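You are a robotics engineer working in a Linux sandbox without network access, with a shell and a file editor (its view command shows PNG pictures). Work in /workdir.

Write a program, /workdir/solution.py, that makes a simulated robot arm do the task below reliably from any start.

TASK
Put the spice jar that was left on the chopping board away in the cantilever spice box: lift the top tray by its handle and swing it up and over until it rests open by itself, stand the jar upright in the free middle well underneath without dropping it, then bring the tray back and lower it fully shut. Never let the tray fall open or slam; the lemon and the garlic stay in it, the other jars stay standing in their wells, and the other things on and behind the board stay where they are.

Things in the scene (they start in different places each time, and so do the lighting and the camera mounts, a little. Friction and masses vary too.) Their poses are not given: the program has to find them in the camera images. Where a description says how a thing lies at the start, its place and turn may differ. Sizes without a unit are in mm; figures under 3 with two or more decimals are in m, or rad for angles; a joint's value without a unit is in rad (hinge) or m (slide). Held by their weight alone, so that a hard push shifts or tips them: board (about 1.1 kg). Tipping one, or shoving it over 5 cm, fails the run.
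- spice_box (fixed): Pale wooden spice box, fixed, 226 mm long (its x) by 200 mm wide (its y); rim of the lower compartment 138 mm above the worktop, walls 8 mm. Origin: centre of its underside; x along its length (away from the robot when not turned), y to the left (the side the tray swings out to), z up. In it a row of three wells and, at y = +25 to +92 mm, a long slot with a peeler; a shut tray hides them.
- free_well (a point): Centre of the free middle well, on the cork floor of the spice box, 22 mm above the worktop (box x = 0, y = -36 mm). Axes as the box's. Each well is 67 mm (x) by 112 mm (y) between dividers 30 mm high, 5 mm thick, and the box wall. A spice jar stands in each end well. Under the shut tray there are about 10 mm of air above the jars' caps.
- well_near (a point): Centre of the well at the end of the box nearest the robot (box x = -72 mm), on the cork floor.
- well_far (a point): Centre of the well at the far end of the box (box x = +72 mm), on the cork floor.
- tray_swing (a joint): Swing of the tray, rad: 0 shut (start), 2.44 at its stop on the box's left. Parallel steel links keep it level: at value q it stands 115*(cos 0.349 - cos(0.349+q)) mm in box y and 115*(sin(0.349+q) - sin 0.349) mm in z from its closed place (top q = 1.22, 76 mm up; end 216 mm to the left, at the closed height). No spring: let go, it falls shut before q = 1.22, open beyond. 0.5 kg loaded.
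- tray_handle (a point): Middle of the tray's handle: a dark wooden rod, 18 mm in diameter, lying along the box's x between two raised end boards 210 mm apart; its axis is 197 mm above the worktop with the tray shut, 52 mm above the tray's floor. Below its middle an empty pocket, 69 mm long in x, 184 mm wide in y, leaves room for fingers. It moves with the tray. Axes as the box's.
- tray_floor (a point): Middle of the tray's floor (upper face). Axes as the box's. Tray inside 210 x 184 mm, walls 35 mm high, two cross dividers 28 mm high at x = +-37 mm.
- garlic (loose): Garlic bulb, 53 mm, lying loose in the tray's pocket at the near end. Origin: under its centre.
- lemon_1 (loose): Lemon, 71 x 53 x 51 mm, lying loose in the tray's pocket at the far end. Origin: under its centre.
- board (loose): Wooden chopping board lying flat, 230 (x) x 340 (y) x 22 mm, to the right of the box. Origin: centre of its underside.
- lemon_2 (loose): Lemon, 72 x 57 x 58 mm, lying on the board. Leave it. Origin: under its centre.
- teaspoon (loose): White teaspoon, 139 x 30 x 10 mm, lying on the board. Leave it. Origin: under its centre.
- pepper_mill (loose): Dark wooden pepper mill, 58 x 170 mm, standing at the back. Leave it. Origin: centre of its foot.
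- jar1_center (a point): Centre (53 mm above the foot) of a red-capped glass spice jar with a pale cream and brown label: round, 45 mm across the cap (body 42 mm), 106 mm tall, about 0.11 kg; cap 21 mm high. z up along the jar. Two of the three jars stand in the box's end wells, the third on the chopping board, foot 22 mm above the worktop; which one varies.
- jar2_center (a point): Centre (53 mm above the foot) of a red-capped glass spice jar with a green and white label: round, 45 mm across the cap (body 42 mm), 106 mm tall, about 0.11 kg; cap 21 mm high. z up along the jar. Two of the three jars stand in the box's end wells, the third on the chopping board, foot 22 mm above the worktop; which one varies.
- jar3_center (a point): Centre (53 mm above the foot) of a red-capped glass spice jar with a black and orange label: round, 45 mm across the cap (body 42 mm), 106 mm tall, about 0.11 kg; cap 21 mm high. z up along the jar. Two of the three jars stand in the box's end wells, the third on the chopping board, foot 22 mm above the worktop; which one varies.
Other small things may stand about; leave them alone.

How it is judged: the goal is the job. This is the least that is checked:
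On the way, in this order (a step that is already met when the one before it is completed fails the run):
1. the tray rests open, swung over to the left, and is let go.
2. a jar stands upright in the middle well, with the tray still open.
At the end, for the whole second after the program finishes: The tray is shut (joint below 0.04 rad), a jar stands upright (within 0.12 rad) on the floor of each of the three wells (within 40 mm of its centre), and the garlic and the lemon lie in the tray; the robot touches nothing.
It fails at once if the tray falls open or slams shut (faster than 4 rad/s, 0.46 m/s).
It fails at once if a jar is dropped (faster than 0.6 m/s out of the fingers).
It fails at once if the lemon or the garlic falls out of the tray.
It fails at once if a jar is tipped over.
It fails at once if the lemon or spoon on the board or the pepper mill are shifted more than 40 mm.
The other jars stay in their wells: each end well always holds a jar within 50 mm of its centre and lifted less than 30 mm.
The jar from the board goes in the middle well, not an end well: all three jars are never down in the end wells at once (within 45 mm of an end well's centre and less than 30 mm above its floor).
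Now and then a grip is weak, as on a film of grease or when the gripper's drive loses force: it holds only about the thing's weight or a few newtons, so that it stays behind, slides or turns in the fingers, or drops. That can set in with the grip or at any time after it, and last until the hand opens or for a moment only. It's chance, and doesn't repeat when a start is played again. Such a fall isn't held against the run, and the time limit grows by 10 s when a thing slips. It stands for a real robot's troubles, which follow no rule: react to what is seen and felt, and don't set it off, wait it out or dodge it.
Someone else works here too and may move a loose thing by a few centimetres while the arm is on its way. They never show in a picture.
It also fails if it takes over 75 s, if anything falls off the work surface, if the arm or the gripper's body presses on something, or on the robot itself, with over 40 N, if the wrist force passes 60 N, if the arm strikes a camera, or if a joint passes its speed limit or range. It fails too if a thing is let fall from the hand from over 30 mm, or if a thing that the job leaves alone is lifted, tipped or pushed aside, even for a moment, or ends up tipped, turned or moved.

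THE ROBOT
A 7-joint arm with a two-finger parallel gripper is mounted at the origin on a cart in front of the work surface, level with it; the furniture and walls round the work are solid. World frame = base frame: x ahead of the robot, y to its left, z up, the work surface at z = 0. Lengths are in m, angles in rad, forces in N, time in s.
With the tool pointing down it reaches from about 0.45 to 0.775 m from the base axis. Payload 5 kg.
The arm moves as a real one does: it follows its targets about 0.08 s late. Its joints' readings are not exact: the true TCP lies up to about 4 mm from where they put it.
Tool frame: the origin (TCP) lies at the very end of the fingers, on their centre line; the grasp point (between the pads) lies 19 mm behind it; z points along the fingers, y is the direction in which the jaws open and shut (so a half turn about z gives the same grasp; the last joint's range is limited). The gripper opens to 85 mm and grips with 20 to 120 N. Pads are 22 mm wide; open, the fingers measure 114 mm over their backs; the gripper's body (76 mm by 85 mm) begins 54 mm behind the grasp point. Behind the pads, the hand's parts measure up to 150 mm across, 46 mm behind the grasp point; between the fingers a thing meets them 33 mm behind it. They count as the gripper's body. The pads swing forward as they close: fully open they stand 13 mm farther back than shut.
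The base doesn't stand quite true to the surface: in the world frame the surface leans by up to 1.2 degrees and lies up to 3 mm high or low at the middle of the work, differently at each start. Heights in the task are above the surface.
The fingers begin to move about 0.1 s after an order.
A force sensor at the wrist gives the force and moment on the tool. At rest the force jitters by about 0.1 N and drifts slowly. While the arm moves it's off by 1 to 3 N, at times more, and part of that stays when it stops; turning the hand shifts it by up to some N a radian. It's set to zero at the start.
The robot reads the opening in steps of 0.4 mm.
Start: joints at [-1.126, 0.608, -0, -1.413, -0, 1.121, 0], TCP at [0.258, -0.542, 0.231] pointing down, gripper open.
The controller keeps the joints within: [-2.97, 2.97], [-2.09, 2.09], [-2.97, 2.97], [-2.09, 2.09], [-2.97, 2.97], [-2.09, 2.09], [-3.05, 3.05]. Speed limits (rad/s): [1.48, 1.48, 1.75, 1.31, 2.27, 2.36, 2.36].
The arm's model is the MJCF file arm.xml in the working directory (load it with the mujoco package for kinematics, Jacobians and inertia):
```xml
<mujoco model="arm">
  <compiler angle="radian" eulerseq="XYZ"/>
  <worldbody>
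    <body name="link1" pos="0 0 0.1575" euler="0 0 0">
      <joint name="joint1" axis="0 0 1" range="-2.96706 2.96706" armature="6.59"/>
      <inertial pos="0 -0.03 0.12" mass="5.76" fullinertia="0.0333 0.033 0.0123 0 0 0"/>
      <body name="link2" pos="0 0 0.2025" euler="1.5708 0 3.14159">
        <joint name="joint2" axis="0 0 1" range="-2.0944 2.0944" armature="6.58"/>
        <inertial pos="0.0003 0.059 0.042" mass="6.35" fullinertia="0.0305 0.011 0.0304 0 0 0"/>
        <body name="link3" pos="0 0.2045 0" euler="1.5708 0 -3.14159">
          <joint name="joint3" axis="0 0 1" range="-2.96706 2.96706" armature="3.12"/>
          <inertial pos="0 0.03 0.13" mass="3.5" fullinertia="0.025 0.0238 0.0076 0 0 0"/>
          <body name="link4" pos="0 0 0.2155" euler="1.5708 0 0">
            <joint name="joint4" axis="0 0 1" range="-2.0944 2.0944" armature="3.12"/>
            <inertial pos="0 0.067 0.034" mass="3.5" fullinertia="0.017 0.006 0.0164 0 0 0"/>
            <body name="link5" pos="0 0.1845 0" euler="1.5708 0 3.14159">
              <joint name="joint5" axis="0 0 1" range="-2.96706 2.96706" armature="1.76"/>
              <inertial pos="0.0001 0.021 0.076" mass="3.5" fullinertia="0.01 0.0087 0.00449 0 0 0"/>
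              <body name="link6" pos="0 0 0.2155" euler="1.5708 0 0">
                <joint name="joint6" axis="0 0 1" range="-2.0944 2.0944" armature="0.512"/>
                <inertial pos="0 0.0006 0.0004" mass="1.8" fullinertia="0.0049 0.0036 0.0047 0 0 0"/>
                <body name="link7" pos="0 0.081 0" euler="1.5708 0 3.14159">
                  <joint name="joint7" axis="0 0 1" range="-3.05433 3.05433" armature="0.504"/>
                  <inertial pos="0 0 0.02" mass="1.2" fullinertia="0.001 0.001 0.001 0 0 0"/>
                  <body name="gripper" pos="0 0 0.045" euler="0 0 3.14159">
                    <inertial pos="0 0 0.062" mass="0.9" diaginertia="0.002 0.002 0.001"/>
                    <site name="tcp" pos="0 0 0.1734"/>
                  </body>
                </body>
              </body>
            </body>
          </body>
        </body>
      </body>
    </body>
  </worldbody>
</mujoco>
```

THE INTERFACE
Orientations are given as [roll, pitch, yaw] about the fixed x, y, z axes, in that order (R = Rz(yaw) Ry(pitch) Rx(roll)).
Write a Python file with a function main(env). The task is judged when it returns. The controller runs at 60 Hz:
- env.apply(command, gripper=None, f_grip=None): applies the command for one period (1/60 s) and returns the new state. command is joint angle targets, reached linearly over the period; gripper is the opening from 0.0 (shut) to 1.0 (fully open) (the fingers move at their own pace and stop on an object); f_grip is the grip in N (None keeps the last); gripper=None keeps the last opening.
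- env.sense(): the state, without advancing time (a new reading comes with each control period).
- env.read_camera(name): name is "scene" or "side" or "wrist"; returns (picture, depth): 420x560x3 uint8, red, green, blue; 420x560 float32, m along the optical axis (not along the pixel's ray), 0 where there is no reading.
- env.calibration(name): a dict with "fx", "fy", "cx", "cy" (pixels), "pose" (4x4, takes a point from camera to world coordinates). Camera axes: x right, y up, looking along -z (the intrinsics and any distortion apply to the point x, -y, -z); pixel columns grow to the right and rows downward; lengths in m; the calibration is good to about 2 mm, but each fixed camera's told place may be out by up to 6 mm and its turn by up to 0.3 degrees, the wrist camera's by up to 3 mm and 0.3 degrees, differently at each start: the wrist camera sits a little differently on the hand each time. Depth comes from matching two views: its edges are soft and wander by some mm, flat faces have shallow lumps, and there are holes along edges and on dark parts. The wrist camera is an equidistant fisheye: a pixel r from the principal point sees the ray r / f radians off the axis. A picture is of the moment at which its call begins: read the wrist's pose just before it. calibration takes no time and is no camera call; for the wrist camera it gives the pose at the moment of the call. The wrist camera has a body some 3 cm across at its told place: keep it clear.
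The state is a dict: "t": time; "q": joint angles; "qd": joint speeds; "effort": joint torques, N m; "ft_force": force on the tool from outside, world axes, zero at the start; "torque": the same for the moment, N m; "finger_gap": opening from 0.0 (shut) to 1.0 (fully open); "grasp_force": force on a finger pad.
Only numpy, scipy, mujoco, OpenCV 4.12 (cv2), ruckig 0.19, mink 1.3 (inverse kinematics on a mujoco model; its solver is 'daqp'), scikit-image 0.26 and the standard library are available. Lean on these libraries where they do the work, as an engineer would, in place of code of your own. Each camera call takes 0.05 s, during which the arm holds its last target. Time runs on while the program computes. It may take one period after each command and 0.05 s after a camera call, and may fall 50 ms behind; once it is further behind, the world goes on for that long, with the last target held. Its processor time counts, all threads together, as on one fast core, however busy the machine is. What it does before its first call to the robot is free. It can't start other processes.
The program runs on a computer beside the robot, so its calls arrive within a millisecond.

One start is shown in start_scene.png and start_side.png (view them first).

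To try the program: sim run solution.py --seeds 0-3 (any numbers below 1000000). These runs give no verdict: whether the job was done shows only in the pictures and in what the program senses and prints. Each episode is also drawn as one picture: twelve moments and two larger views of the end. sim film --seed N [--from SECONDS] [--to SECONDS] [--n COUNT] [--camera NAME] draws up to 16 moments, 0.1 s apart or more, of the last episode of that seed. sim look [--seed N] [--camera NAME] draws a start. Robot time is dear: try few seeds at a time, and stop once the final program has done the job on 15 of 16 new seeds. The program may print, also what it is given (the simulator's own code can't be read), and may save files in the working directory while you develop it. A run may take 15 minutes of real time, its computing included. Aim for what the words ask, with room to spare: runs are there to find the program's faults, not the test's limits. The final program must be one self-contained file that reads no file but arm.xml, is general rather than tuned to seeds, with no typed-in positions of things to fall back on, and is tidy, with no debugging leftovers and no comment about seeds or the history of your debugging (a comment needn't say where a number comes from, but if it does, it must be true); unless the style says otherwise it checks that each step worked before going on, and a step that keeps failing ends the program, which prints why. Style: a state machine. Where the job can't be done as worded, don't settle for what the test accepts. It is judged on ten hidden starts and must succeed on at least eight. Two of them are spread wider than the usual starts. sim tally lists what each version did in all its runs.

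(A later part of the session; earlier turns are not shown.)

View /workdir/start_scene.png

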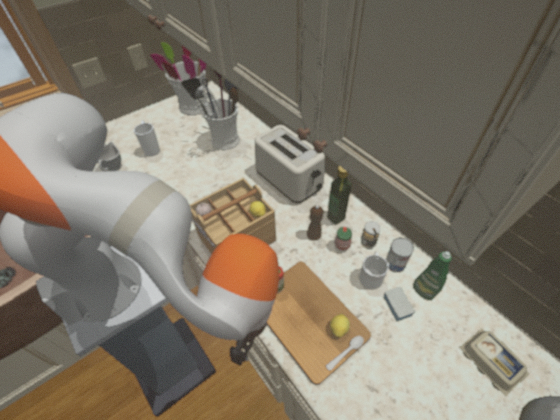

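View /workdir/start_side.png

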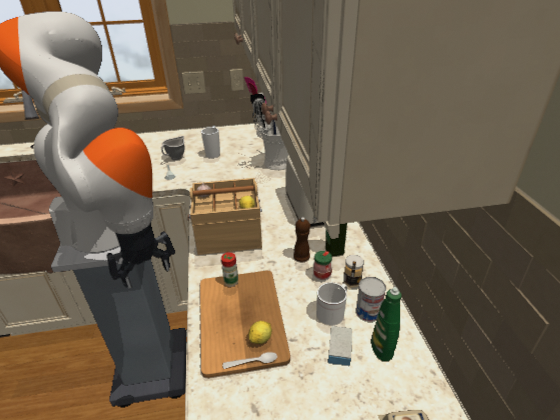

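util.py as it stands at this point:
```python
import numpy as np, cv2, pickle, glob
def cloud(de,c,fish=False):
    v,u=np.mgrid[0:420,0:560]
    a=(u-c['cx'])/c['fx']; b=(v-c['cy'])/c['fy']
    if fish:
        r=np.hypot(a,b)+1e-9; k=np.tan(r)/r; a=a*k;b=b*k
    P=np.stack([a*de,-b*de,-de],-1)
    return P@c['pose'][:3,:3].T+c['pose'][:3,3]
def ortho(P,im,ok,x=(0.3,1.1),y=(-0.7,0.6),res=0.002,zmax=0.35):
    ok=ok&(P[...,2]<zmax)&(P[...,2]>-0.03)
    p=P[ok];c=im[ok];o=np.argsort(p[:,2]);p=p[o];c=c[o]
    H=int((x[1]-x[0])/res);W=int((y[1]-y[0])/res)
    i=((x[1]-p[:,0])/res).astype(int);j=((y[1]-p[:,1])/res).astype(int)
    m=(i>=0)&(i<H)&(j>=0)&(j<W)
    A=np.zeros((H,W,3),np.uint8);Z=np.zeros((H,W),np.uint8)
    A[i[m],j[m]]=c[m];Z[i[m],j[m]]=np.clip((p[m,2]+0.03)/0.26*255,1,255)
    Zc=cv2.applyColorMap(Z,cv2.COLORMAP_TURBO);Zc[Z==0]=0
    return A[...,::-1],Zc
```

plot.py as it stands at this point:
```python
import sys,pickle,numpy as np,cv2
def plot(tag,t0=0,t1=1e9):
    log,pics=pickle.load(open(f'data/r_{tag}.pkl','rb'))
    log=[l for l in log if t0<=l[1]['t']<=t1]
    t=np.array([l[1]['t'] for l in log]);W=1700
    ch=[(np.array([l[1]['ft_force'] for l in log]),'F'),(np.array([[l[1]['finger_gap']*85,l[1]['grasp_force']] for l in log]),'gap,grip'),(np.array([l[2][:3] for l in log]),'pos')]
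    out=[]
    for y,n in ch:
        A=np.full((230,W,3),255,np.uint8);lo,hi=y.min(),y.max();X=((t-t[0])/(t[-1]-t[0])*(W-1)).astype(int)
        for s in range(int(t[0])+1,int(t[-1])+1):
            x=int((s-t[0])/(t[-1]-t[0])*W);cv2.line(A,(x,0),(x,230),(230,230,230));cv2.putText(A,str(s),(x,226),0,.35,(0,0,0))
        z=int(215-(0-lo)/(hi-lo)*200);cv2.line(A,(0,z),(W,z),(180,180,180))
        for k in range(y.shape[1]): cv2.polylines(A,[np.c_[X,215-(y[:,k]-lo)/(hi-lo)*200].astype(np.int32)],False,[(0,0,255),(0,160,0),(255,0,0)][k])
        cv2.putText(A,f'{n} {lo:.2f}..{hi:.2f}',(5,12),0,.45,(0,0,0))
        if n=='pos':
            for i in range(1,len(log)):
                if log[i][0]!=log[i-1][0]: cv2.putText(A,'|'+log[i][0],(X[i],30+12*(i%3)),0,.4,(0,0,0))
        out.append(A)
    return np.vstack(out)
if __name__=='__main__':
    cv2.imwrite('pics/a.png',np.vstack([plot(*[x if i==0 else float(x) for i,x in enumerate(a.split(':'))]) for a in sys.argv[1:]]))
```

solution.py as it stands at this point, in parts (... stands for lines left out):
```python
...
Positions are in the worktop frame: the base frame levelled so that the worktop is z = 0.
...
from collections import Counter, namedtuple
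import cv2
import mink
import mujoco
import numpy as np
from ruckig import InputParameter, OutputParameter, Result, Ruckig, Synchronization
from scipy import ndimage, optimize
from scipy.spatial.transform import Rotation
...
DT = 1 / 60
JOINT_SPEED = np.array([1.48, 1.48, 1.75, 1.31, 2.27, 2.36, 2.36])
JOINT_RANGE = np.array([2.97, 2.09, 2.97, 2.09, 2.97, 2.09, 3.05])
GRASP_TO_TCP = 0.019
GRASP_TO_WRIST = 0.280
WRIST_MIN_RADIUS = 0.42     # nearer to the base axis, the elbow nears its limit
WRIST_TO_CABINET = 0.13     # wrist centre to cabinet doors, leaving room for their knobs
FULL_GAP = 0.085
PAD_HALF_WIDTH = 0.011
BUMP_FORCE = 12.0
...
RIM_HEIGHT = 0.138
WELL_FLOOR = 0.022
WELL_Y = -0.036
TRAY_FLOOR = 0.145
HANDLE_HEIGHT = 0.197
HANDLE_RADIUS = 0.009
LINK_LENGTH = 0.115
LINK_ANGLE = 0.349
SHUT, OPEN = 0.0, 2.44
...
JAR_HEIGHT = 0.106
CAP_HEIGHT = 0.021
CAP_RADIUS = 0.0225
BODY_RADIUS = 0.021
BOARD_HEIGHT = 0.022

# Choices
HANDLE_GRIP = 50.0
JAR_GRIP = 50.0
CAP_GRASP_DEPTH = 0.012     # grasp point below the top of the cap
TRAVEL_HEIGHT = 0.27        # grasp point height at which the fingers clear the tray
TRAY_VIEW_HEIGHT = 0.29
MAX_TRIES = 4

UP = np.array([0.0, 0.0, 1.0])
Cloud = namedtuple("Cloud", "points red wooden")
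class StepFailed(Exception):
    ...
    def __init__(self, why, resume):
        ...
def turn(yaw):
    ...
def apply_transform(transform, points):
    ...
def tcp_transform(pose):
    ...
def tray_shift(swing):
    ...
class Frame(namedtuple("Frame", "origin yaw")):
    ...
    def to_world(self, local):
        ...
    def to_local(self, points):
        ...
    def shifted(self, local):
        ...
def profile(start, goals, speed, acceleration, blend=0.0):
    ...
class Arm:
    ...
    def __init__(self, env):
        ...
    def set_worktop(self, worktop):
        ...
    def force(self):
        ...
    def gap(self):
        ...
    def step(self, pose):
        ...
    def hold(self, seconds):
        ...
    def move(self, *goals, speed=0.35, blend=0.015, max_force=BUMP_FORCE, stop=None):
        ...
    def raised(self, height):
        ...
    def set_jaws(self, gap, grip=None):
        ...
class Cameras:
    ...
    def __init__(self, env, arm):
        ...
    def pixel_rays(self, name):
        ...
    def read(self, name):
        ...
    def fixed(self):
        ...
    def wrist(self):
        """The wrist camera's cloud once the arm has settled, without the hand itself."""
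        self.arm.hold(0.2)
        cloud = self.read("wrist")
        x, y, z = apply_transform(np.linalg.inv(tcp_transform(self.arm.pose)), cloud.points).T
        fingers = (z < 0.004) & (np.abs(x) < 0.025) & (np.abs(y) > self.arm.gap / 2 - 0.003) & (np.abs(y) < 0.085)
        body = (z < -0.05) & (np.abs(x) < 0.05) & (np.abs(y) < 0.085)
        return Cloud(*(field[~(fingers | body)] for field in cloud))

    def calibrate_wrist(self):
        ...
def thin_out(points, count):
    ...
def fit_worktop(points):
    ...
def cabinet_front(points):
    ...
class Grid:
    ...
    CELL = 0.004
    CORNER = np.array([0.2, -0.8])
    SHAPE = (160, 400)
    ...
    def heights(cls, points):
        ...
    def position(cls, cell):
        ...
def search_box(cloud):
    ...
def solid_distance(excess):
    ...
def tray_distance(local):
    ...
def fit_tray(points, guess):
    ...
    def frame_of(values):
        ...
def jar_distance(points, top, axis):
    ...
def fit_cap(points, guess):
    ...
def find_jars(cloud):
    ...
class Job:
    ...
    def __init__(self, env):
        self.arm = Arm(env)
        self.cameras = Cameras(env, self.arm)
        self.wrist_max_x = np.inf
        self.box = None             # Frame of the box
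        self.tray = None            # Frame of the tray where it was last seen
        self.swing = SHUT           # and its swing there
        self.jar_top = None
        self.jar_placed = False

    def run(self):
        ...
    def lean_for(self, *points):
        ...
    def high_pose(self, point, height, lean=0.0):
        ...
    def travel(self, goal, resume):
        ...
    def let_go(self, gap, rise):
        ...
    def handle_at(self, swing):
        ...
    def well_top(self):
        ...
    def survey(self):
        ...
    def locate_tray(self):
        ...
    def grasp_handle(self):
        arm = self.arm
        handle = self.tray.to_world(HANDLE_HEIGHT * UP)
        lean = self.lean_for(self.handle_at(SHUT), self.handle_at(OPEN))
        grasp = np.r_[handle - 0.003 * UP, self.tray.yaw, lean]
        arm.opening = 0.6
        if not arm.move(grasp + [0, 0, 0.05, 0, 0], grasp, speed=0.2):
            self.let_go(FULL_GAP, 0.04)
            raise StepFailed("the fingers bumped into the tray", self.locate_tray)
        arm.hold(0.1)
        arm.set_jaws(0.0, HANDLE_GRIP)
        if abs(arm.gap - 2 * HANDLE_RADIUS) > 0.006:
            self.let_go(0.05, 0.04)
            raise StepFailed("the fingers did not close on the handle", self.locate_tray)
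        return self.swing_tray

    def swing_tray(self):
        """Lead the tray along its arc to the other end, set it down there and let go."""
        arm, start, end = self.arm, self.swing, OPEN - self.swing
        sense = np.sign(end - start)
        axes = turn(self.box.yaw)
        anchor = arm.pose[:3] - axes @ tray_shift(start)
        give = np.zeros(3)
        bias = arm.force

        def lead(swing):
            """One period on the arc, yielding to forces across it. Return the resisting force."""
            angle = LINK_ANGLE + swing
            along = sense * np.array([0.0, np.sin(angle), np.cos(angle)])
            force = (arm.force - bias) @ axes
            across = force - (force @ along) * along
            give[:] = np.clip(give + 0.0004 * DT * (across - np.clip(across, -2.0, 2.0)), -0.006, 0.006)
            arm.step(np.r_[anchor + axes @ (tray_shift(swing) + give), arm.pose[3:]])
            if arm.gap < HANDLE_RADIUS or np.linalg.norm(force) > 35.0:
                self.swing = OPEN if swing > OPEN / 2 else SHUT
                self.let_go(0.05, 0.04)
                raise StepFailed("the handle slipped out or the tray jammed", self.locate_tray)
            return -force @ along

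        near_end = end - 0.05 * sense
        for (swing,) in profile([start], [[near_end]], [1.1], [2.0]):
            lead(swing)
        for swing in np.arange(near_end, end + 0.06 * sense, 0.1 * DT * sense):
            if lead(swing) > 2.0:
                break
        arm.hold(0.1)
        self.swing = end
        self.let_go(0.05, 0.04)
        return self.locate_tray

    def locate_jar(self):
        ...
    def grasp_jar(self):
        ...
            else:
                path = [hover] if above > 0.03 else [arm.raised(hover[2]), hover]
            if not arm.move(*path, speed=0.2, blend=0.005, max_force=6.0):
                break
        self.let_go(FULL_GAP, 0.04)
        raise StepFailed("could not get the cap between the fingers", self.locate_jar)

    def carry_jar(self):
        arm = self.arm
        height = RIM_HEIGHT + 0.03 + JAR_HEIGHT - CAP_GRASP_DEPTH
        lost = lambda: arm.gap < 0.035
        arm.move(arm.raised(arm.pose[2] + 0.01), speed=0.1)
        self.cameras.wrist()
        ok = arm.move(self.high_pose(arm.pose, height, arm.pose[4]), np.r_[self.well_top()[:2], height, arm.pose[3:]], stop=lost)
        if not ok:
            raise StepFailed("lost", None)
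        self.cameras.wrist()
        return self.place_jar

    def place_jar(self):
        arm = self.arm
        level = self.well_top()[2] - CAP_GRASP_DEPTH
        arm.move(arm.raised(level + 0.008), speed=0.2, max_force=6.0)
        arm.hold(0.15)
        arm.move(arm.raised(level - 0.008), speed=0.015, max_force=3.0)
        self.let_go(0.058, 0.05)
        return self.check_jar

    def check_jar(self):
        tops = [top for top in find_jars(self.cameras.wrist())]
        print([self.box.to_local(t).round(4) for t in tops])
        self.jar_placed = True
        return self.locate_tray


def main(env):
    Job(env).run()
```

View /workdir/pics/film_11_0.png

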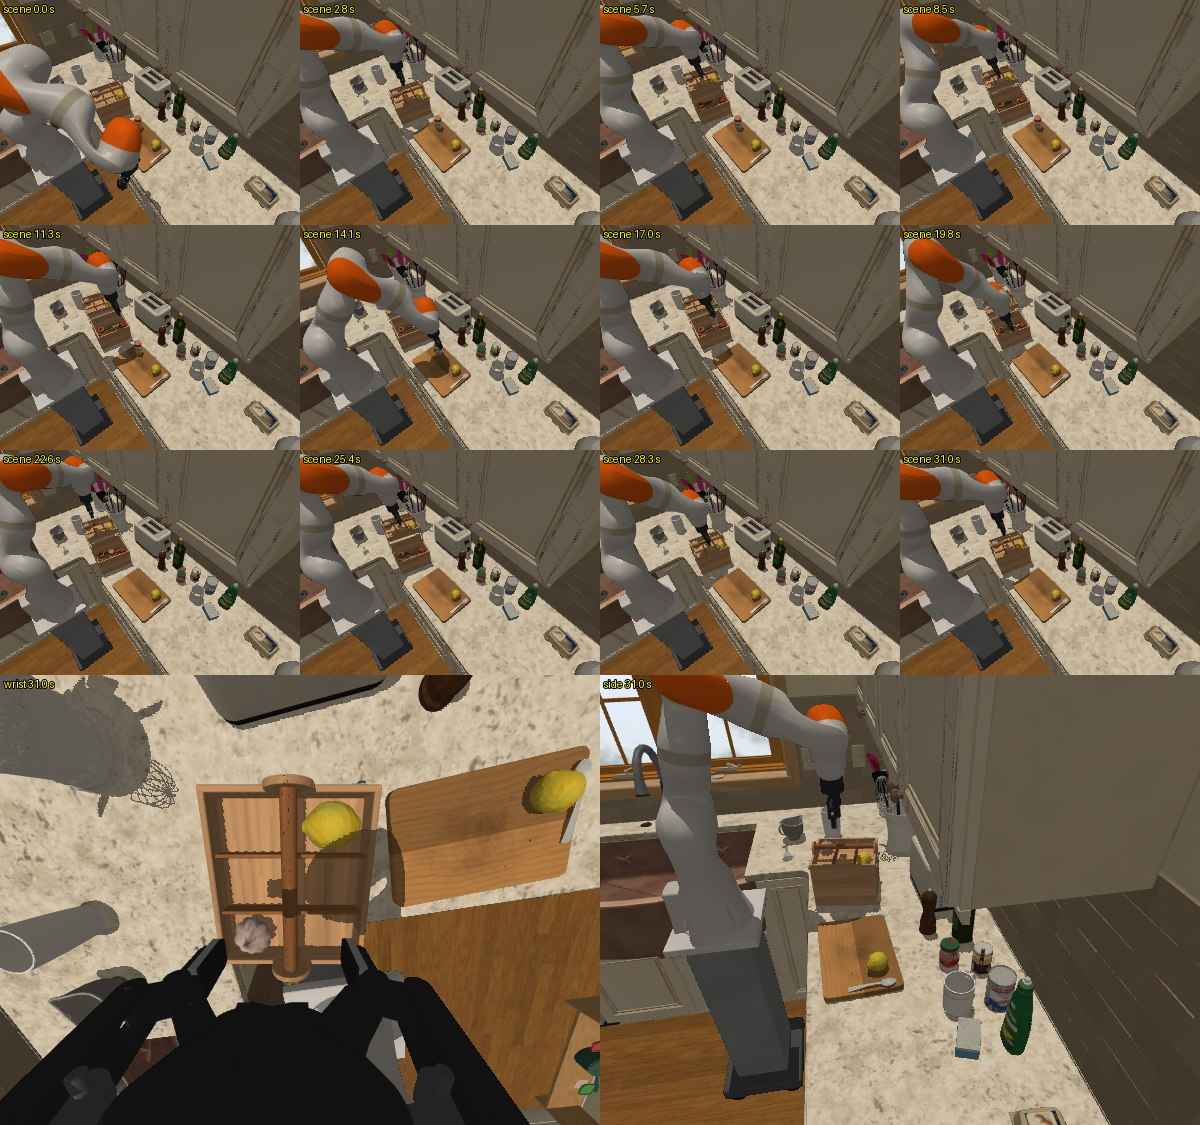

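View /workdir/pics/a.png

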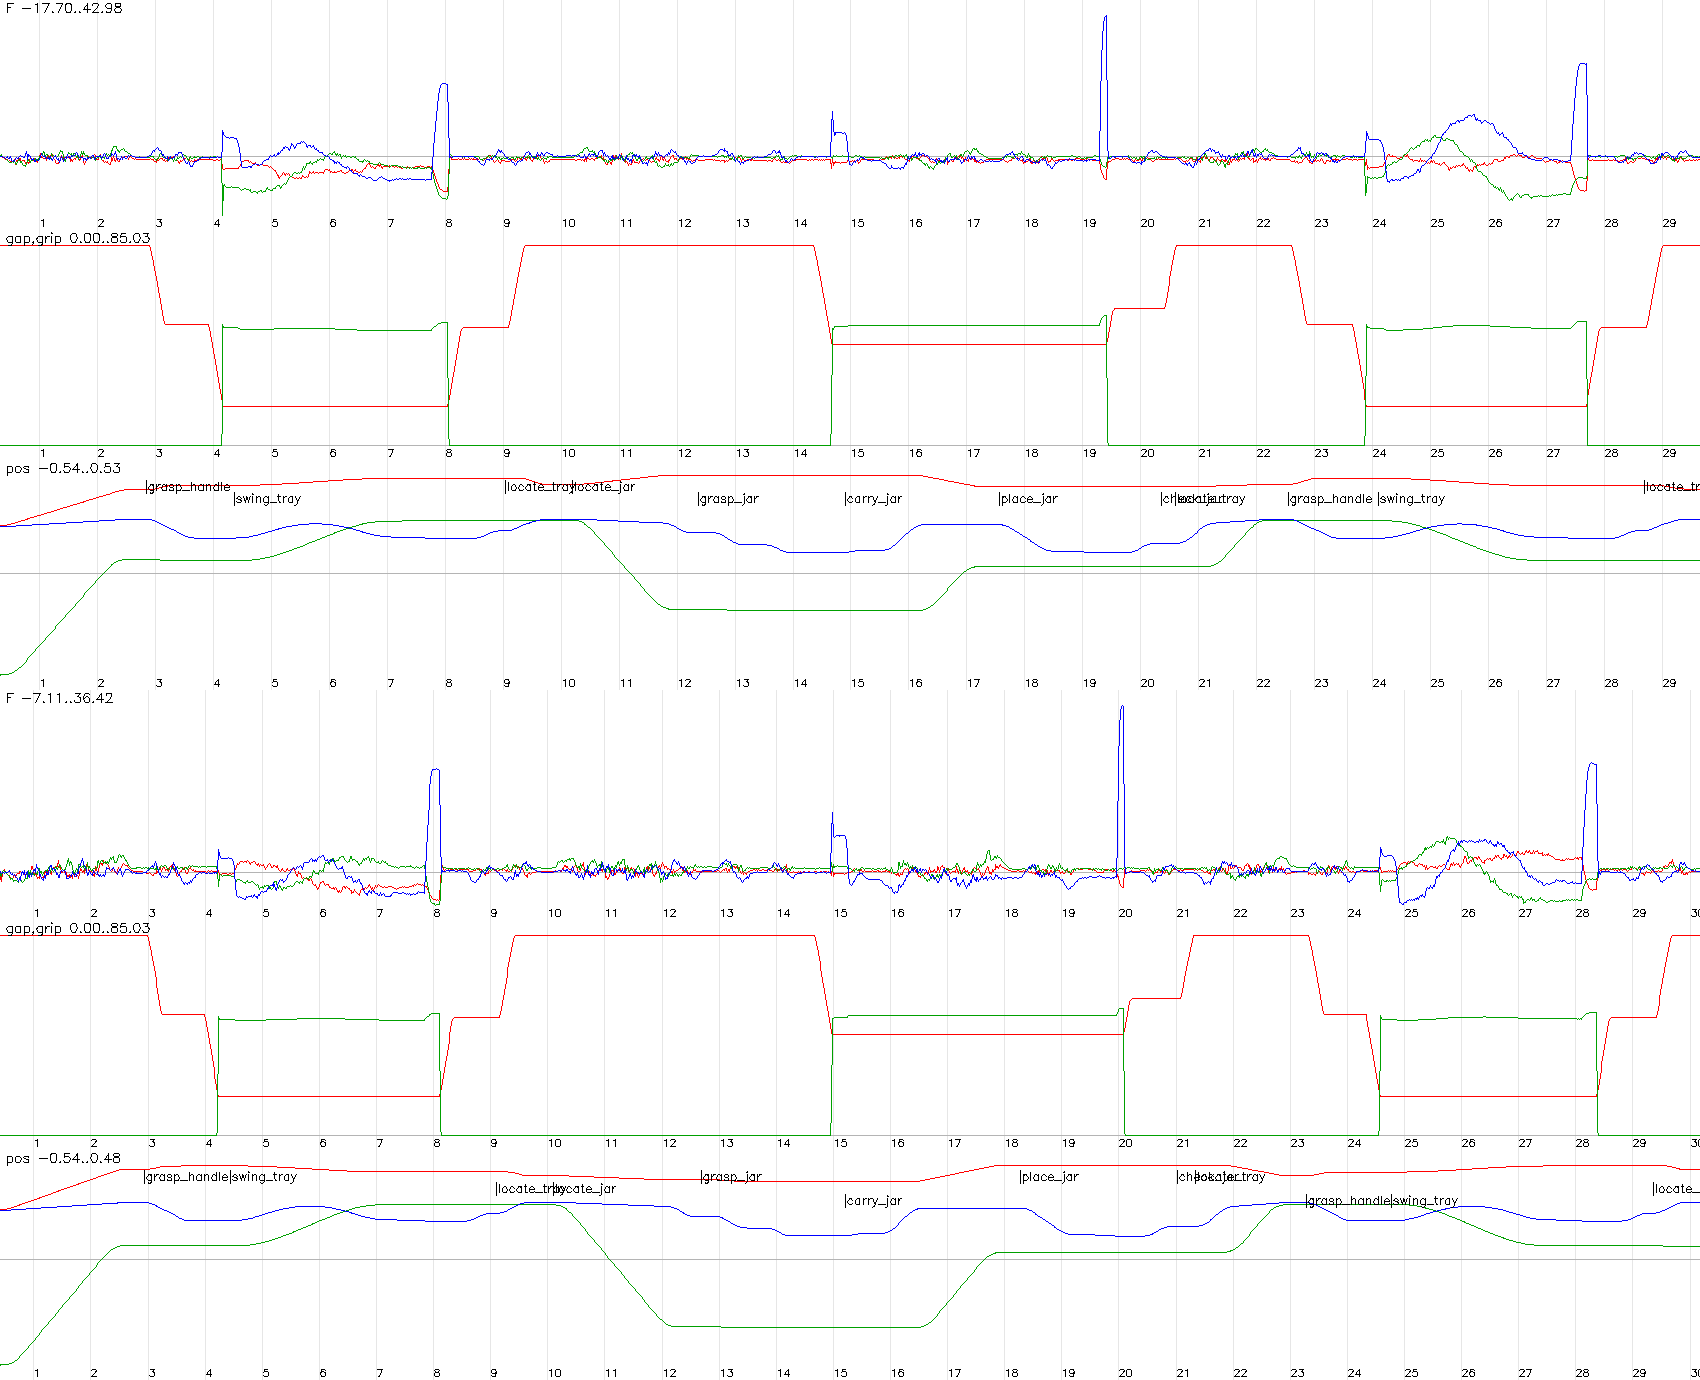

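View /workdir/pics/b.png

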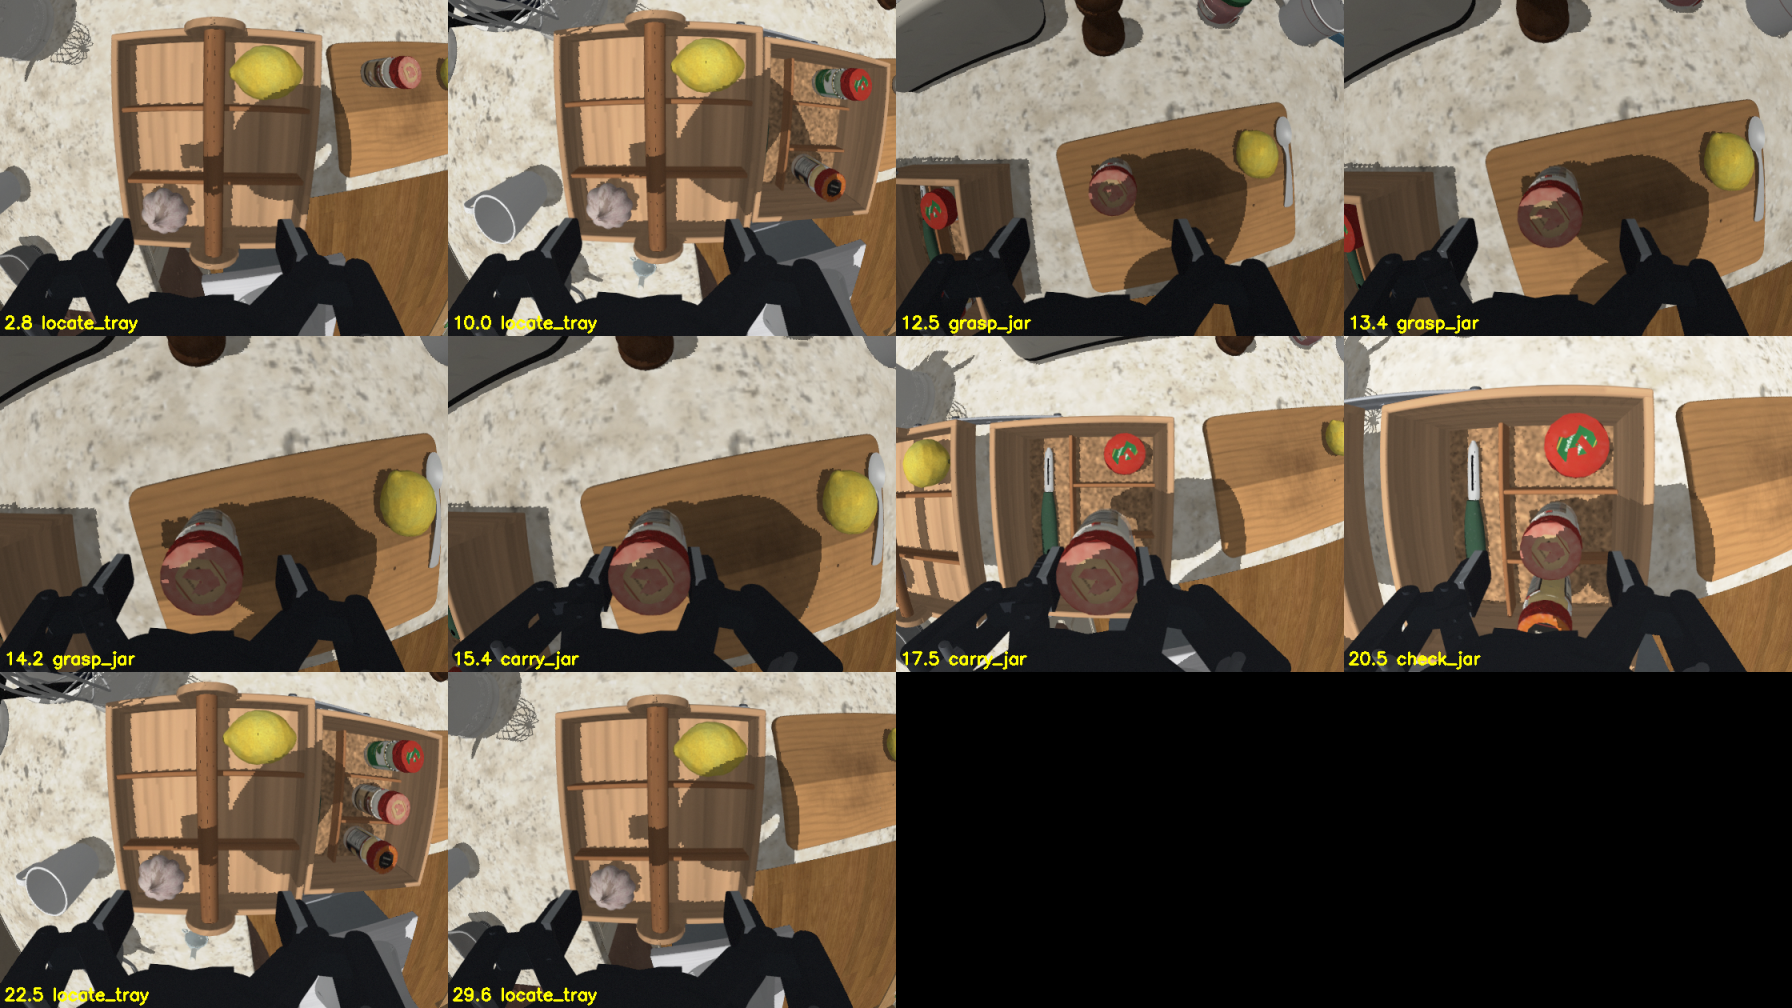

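```bash
cd /workdir; python - <<'E'
s=open('solution.py').read()
def rep(a,b):
    global s
    assert s.count(a)==1,a
    s=s.replace(a,b)
def between(a,b,new):
    global s
    i=s.index(a);j=s.index(b,i);s=s[:i]+new+s[j:]
rep("HANDLE_GRIP = 50.0\nJAR_GRIP = 50.0","HANDLE_GRIP = 35.0\nJAR_GRIP = 25.0")
rep("""        arm.hold(0.1)
        arm.set_jaws(0.0, HANDLE_GRIP)""","""        arm.hold(0.2)
        self.free_force = arm.force
        arm.set_jaws(0.0, HANDLE_GRIP)""")
rep("        self.jar_top = None\n","        self.free_force = None      # force reading with the open hand at the handle\n        self.jar_top = None\n")
rep("        give = np.zeros(3)\n        bias = arm.force\n","        give = np.zeros(3)\n")
rep("force = (arm.force - bias) @ axes","force = (arm.force - self.free_force) @ axes")
between("        near_end = end - 0.05","        self.swing = end\n",'''        for (swing,) in profile([start], [[end - 0.12 * sense]], [1.1], [2.0]):
            lead(swing)
        while (to_go := (end - swing) * sense) > -0.04 and lead(swing) < 1.5:
            swing += sense * DT * np.clip(1.5 * to_go, 0.035, 0.15)
        lead(swing - 0.003 * sense)
''')
between("    def carry_jar","def main",'''    def carry_jar(self):
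        arm = self.arm
        height = RIM_HEIGHT + 0.03 + JAR_HEIGHT - CAP_GRASP_DEPTH
        lost = lambda: arm.gap < 0.035
        arm.move(arm.raised(arm.pose[2] + 0.01), speed=0.1)
        self.dbg()
        ok = arm.move(self.high_pose(arm.pose, height, arm.pose[4]), np.r_[self.well_top()[:2], height, arm.pose[3:]], stop=lost)
        self.dbg()
        if not ok:
            arm.hold(1);self.cameras.fixed();self.dbg()
            raise StepFailed("lost", None)
        return self.place_jar

    def dbg(self):
        t=fit_cap(self.cameras.wrist().points,self.arm.pose[:3]+CAP_GRASP_DEPTH*UP)
        print(None if t is None else t-self.arm.pose[:3],end=' ')

    def place_jar(self):
        arm = self.arm
        level = self.well_top()[2] - CAP_GRASP_DEPTH
        arm.move(arm.raised(level + 0.03), speed=0.2, max_force=6.0)
        self.dbg()
        arm.move(arm.raised(level + 0.004), speed=0.04, max_force=6.0)
        arm.hold(0.15)
        arm.move(arm.raised(level - 0.008), speed=0.004, max_force=2.5)
        print('touch',arm.pose[2]-level)
        arm.step(arm.raised(arm.pose[2]+0.0003))
        self.let_go(0.058, 0.05)
        return self.check_jar

    def check_jar(self):
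        tops = [top for top in find_jars(self.cameras.wrist())]
        print([self.box.to_local(t).round(4) for t in tops])
        self.jar_placed = True
        return self.locate_tray


''')
open('solution.py','w').write(s)
E
sim run dev.py --seeds 2-9
```

```text
seed 2: ran (34.82 s, 0.38 s of it while the program computed)
  peaks (forces smoothed over 0.04 s; joint_speed as a share of its limit): {'wrist_N': 7.99, 'joint_speed': 0.6}
  printed:
    0.0 survey | 0.0 locate_tray | 2.6 grasp_handle | 4.2 swing_tray | 10.3 locate_tray | 11.2 locate_jar | 13.7 grasp_jar | 16.2 carry_jar | [-0.0004 -0.0005  0.012 ] [-0.0003 -0.0004  0.012 ] 19.0 place_jar | [-0.0005 -0.0006  0.012 ] touch 0.0007561093857666734
    23.0 check_jar | [array([-0.0738, -0.0319,  0.1287]), array([ 0.0001, -0.0321,  0.1289]), array([ 0.0734, -0.0329,  0.1288])]
    23.2 locate_tray | 25.2 grasp_handle | 26.9 swing_tray | 32.5 locate_tray | 33.3 s: done: the jar stands in the middle well and the tray is shut.
    
    TAG 18918.39 box Frame(origin=array([ 0.4593, -0.0143, -0.004 ]), yaw=np.float64(-0.15084401414223292)) mount [-0.0022  0.0003  0.    ] maxx 0.4774739846294487
seed 3: ran (34.07 s, 0.53 s of it while the program computed)
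  peaks (forces smoothed over 0.04 s; joint_speed as a share of its limit): {'wrist_N': 7.24, 'joint_speed': 0.58}
  printed:
    0.0 survey | 0.0 locate_tray | 2.6 grasp_handle | 4.2 swing_tray | 10.0 locate_tray | 10.8 locate_jar | 13.1 grasp_jar | 15.6 carry_jar | [0.     0.     0.0118] [0.     0.0001 0.0118] 18.2 place_jar | [-0.      0.      0.0118] touch 0.00042277605243333516
    22.2 check_jar | [array([-0.0705, -0.0467,  0.1286]), array([-0.0001, -0.0316,  0.1285]), array([ 0.0731, -0.0321,  0.1281])]
    22.4 locate_tray | 24.4 grasp_handle | 26.0 swing_tray | 31.8 locate_tray | 32.6 s: done: the jar stands in the middle well and the tray is shut.
    
    TAG 18908.75 box Frame(origin=array([ 0.4747, -0.0772,  0.0048]), yaw=np.float64(0.017780099866232274)) mount [0.0002 0.0002 0.    ] maxx 0.4808544576325725
seed 4: ran (36.38 s, 0.53 s of it while the program computed)
  peaks (forces smoothed over 0.04 s; joint_speed as a share of its limit): {'wrist_N': 6.97, 'joint_speed': 0.61}
  printed:
    0.0 survey | 0.0 locate_tray | 3.3 grasp_handle | 5.0 swing_tray | 10.8 locate_tray | 11.8 locate_jar | 14.6 grasp_jar | 17.1 carry_jar | [-0.      0.      0.0117] [-0.0001 -0.0004  0.0118] 20.2 place_jar | [-0.     -0.0002  0.0117] touch 0.00028944271910000263
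    24.3 check_jar | [array([-0.069 , -0.0348,  0.1283]), array([-0.0002, -0.0315,  0.1284]), array([ 0.073 , -0.0269,  0.1287])]
    24.5 locate_tray | 26.5 grasp_handle | 28.2 swing_tray | 34.0 locate_tray | 34.9 s: done: the jar stands in the middle well and the tray is shut.
    
    TAG 18922.74 box Frame(origin=array([ 0.4681,  0.0912, -0.0054]), yaw=np.float64(-0.15000902991619217)) mount [0.0006 0.     0.    ] maxx 0.47321858703389685
seed 5: ran (34.8 s, 0.37 s of it while the program computed)
  peaks (forces smoothed over 0.04 s; joint_speed as a share of its limit): {'wrist_N': 6.86, 'joint_speed': 0.6}
  printed:
    0.0 survey | 0.0 locate_tray | 2.8 grasp_handle | 4.5 swing_tray | 10.4 locate_tray | 11.2 locate_jar | 13.7 grasp_jar | 16.1 carry_jar | [ 0.0001 -0.0003  0.012 ] [ 0.     -0.0003  0.012 ] 18.8 place_jar | [-0.     -0.0005  0.012 ] touch 0.0005561093857666677
    22.9 check_jar | [array([-0.0753, -0.0219,  0.1288]), array([-0.0001, -0.0321,  0.1287]), array([ 0.0739, -0.0219,  0.1289])]
    23.1 locate_tray | 25.1 grasp_handle | 26.8 swing_tray | 32.4 locate_tray | 33.3 s: done: the jar stands in the middle well and the tray is shut.
    
    TAG 18917.92 box Frame(origin=array([ 0.4766,  0.0588, -0.005 ]), yaw=np.float64(-0.08543374372241042)) mount [0.0019 0.0006 0.    ] maxx 0.48150783492727545
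seed 6: ran (35.04 s, 0.34 s of it while the program computed)
  peaks (forces smoothed over 0.04 s; joint_speed as a share of its limit): {'wrist_N': 6.63, 'joint_speed': 0.6}
  printed:
    0.0 survey | 0.0 locate_tray | 3.0 grasp_handle | 4.7 swing_tray | 10.6 locate_tray | 11.4 locate_jar | 13.9 grasp_jar | 16.4 carry_jar | [-0.0001  0.0001  0.012 ] [-0.0001  0.      0.0119] 19.1 place_jar | [-0.0001  0.      0.012 ] touch 0.0008227760524333327
    23.1 check_jar | [array([-0.071 , -0.0468,  0.1291]), array([-0.0004, -0.0319,  0.1289]), array([ 0.0655, -0.0248,  0.1286])]
    23.3 locate_tray | 25.4 grasp_handle | 27.0 swing_tray | 32.8 locate_tray | 33.6 s: done: the jar stands in the middle well and the tray is shut.
    
    TAG 19013.10 box Frame(origin=array([ 0.4723,  0.0977, -0.0031]), yaw=np.float64(-0.05055835692798814)) mount [-0.0001  0.0009  0.    ] maxx 0.48192296916714505
seed 7: ran (35.48 s, 0.33 s of it while the program computed)
  peaks (forces smoothed over 0.04 s; joint_speed as a share of its limit): {'wrist_N': 6.39, 'joint_speed': 0.63}
  printed:
    0.0 survey | 0.0 locate_tray | 3.1 grasp_handle | 4.8 swing_tray | 10.7 locate_tray | 11.5 locate_jar | 14.2 grasp_jar | 16.6 carry_jar | [0.     0.0001 0.012 ] [0.    0.    0.012] 19.6 place_jar | [-0.     -0.0001  0.012 ] touch 0.0008894427190999921
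    23.6 check_jar | [array([-0.0697, -0.0372,  0.1291]), array([-0.0001, -0.0317,  0.129 ]), array([ 0.0671, -0.0371,  0.1287])]
    23.8 locate_tray | 25.8 grasp_handle | 27.4 swing_tray | 33.2 locate_tray | 34.0 s: done: the jar stands in the middle well and the tray is shut.
    
    TAG 19023.45 box Frame(origin=array([ 0.4695,  0.1648, -0.0007]), yaw=np.float64(-0.09985904282654909)) mount [-0.0002 -0.0009  0.    ] maxx 0.47700031279804067
seed 8: ran (35.64 s, 0.39 s of it while the program computed)
  peaks (forces smoothed over 0.04 s; joint_speed as a share of its limit): {'wrist_N': 6.95, 'joint_speed': 0.61}
  printed:
    0.0 survey | 0.0 locate_tray | 3.1 grasp_handle | 4.7 swing_tray | 10.5 locate_tray | 11.4 locate_jar | 14.2 grasp_jar | 16.6 carry_jar | [-0.0001 -0.      0.0119] [-0.0001 -0.0001  0.0119] 19.7 place_jar | [-0.0002 -0.      0.0119] touch 0.0005561093857666538
    23.8 check_jar | [array([-0.0799, -0.0364,  0.1287]), array([-0.0002, -0.0317,  0.1286]), array([ 0.0623, -0.0461,  0.1284])]
    24.0 locate_tray | 25.9 grasp_handle | 27.6 swing_tray | 33.3 locate_tray | 34.2 s: done: the jar stands in the middle well and the tray is shut.
    
    TAG 19027.83 box Frame(origin=array([0.4763, 0.1347, 0.001 ]), yaw=np.float64(0.0865372560574162)) mount [-0.0008 -0.0012  0.    ] maxx 0.48453688863561895
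seed 9: ran (34.67 s, 0.4 s of it while the program computed)
  peaks (forces smoothed over 0.04 s; joint_speed as a share of its limit): {'wrist_N': 7.96, 'joint_speed': 0.58}
  printed:
    0.0 survey | 0.0 locate_tray | 2.9 grasp_handle | 4.6 swing_tray | 10.6 locate_tray | 11.5 locate_jar | 13.8 grasp_jar | 16.2 carry_jar | [-0.0004  0.      0.0118] [-0.0004  0.0002  0.0118] 18.8 place_jar | [-0.0005  0.0003  0.0118] touch 0.00035610938576666196
    22.9 check_jar | [array([-0.0759, -0.0377,  0.1282]), array([-0.    , -0.0319,  0.1285]), array([ 0.0679, -0.0302,  0.1287])]
    23.1 locate_tray | 25.1 grasp_handle | 26.8 swing_tray | 32.4 locate_tray | 33.3 s: done: the jar stands in the middle well and the tray is shut.
    
    TAG 19027.88 box Frame(origin=array([ 0.4817,  0.0307, -0.0047]), yaw=np.float64(0.08480678954915247)) mount [-0.      0.0012  0.    ] maxx 0.4759014462085477
seed 2 drawn, picture: /workdir/pics/film_19_2.png
seed 3 drawn, picture: /workdir/pics/film_19_3.png
seed 4 drawn, picture: /workdir/pics/film_19_4.png
seed 5 drawn, picture: /workdir/pics/film_19_5.png
seed 6 drawn, picture: /workdir/pics/film_19_6.png
seed 7 drawn, picture: /workdir/pics/film_19_7.png
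seed 8 drawn, picture: /workdir/pics/film_19_8.png
seed 9 drawn, picture: /workdir/pics/film_19_9.png
8 run
```

```bash
cd /workdir; cat > clr.py <<'E'
from util import *
import solution as S, sys
from scipy.spatial import cKDTree
np.set_printoptions(precision=3,suppress=True,linewidth=170)
for f in (sorted(glob.glob('data/r_*')) if len(sys.argv)<2 else [f'data/r_{t}.pkl' for t in sys.argv[1:]]):
    log,pics=pickle.load(open(f,'rb'));W=np.linalg.inv(pics[-1]['worktop'])
    P=np.vstack([cloud(p['de'],p['c'])[p['de']>0] for p in pics[1:3]]);P=S.apply_transform(W,P)
    P=P[((P[:,2]>.23)&((P[:,0]>.53)|((P[:,1]>.25)&(P[:,0]>.3))))&(P[:,2]<.8)];T=cKDTree(P);n=T.query(P,6)[0][:,-1];P=P[n<.012];T=cKDTree(P)
    Ts=np.array([S.tcp_transform(l[2]) for l in log]);r=[]
    for v in([.0774,.0131,-.142,1],[0,0,-.2994,1],[0,0,-.1,1]):
        c=(Ts@v)[:,:3];d,i=T.query(c);k=d.argmin();r.append((round(d[k],3),log[k][0],P[i[k]]))
    g=[(l[1]['t'],l[1]['grasp_force']) for l in log if l[3]==0 and l[0] in('swing_tray','carry_jar','place_jar')]
    q=np.array([l[4] for l in log])
    print(f[7:-4],*r[0],*r[1],r[2][0],'grip',np.round(min(x[1] for x in g),1),'q4',q[:,3].min().round(2))
E
python clr.py; python plot.py 18918.39 19023.45
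```

View /workdir/pics/a.png

View /workdir/pics/film_19_7.png

```text
18753.32 0.114 locate_jar [ 0.624 -0.227  0.504] 0.124 locate_jar [0.6   0.043 0.563] 0.159 grip 48.8 q4 -2.06
18755.34 0.139 swing_tray [0.644 0.351 0.341] 0.128 carry_jar [0.608 0.046 0.562] 0.21 grip 48.7 q4 -1.95
18908.75 0.131 locate_jar [ 0.622 -0.237  0.515] 0.102 locate_jar [ 0.581 -0.322  0.561] 0.211 grip 25.1 q4 -1.92
18917.92 0.125 swing_tray [0.635 0.358 0.34 ] 0.123 locate_tray [0.602 0.284 0.554] 0.168 grip 24.7 q4 -1.96
18918.39 0.116 locate_jar [ 0.622 -0.222  0.506] 0.098 locate_jar [ 0.576 -0.322  0.557] 0.197 grip 25.6 q4 -2.07
18922.74 0.097 swing_tray [0.635 0.346 0.337] 0.101 locate_jar [ 0.574 -0.325  0.555] 0.147 grip 25.2 q4 -1.99
19013.10 0.103 swing_tray [0.64  0.36  0.338] 0.127 locate_tray [0.607 0.307 0.546] 0.164 grip 25.4 q4 -1.97
19023.45 0.079 swing_tray [0.639 0.365 0.326] 0.126 locate_tray [0.601 0.387 0.567] 0.149 grip 24.9 q4 -2.04
19027.83 0.108 swing_tray [0.632 0.39  0.304] 0.104 locate_jar [ 0.584 -0.322  0.558] 0.18 grip 25.0 q4 -2.0
19027.88 0.132 locate_tray [0.612 0.011 0.523] 0.128 carry_jar [ 0.604 -0.001  0.544] 0.209 grip 25.4 q4 -1.93
```

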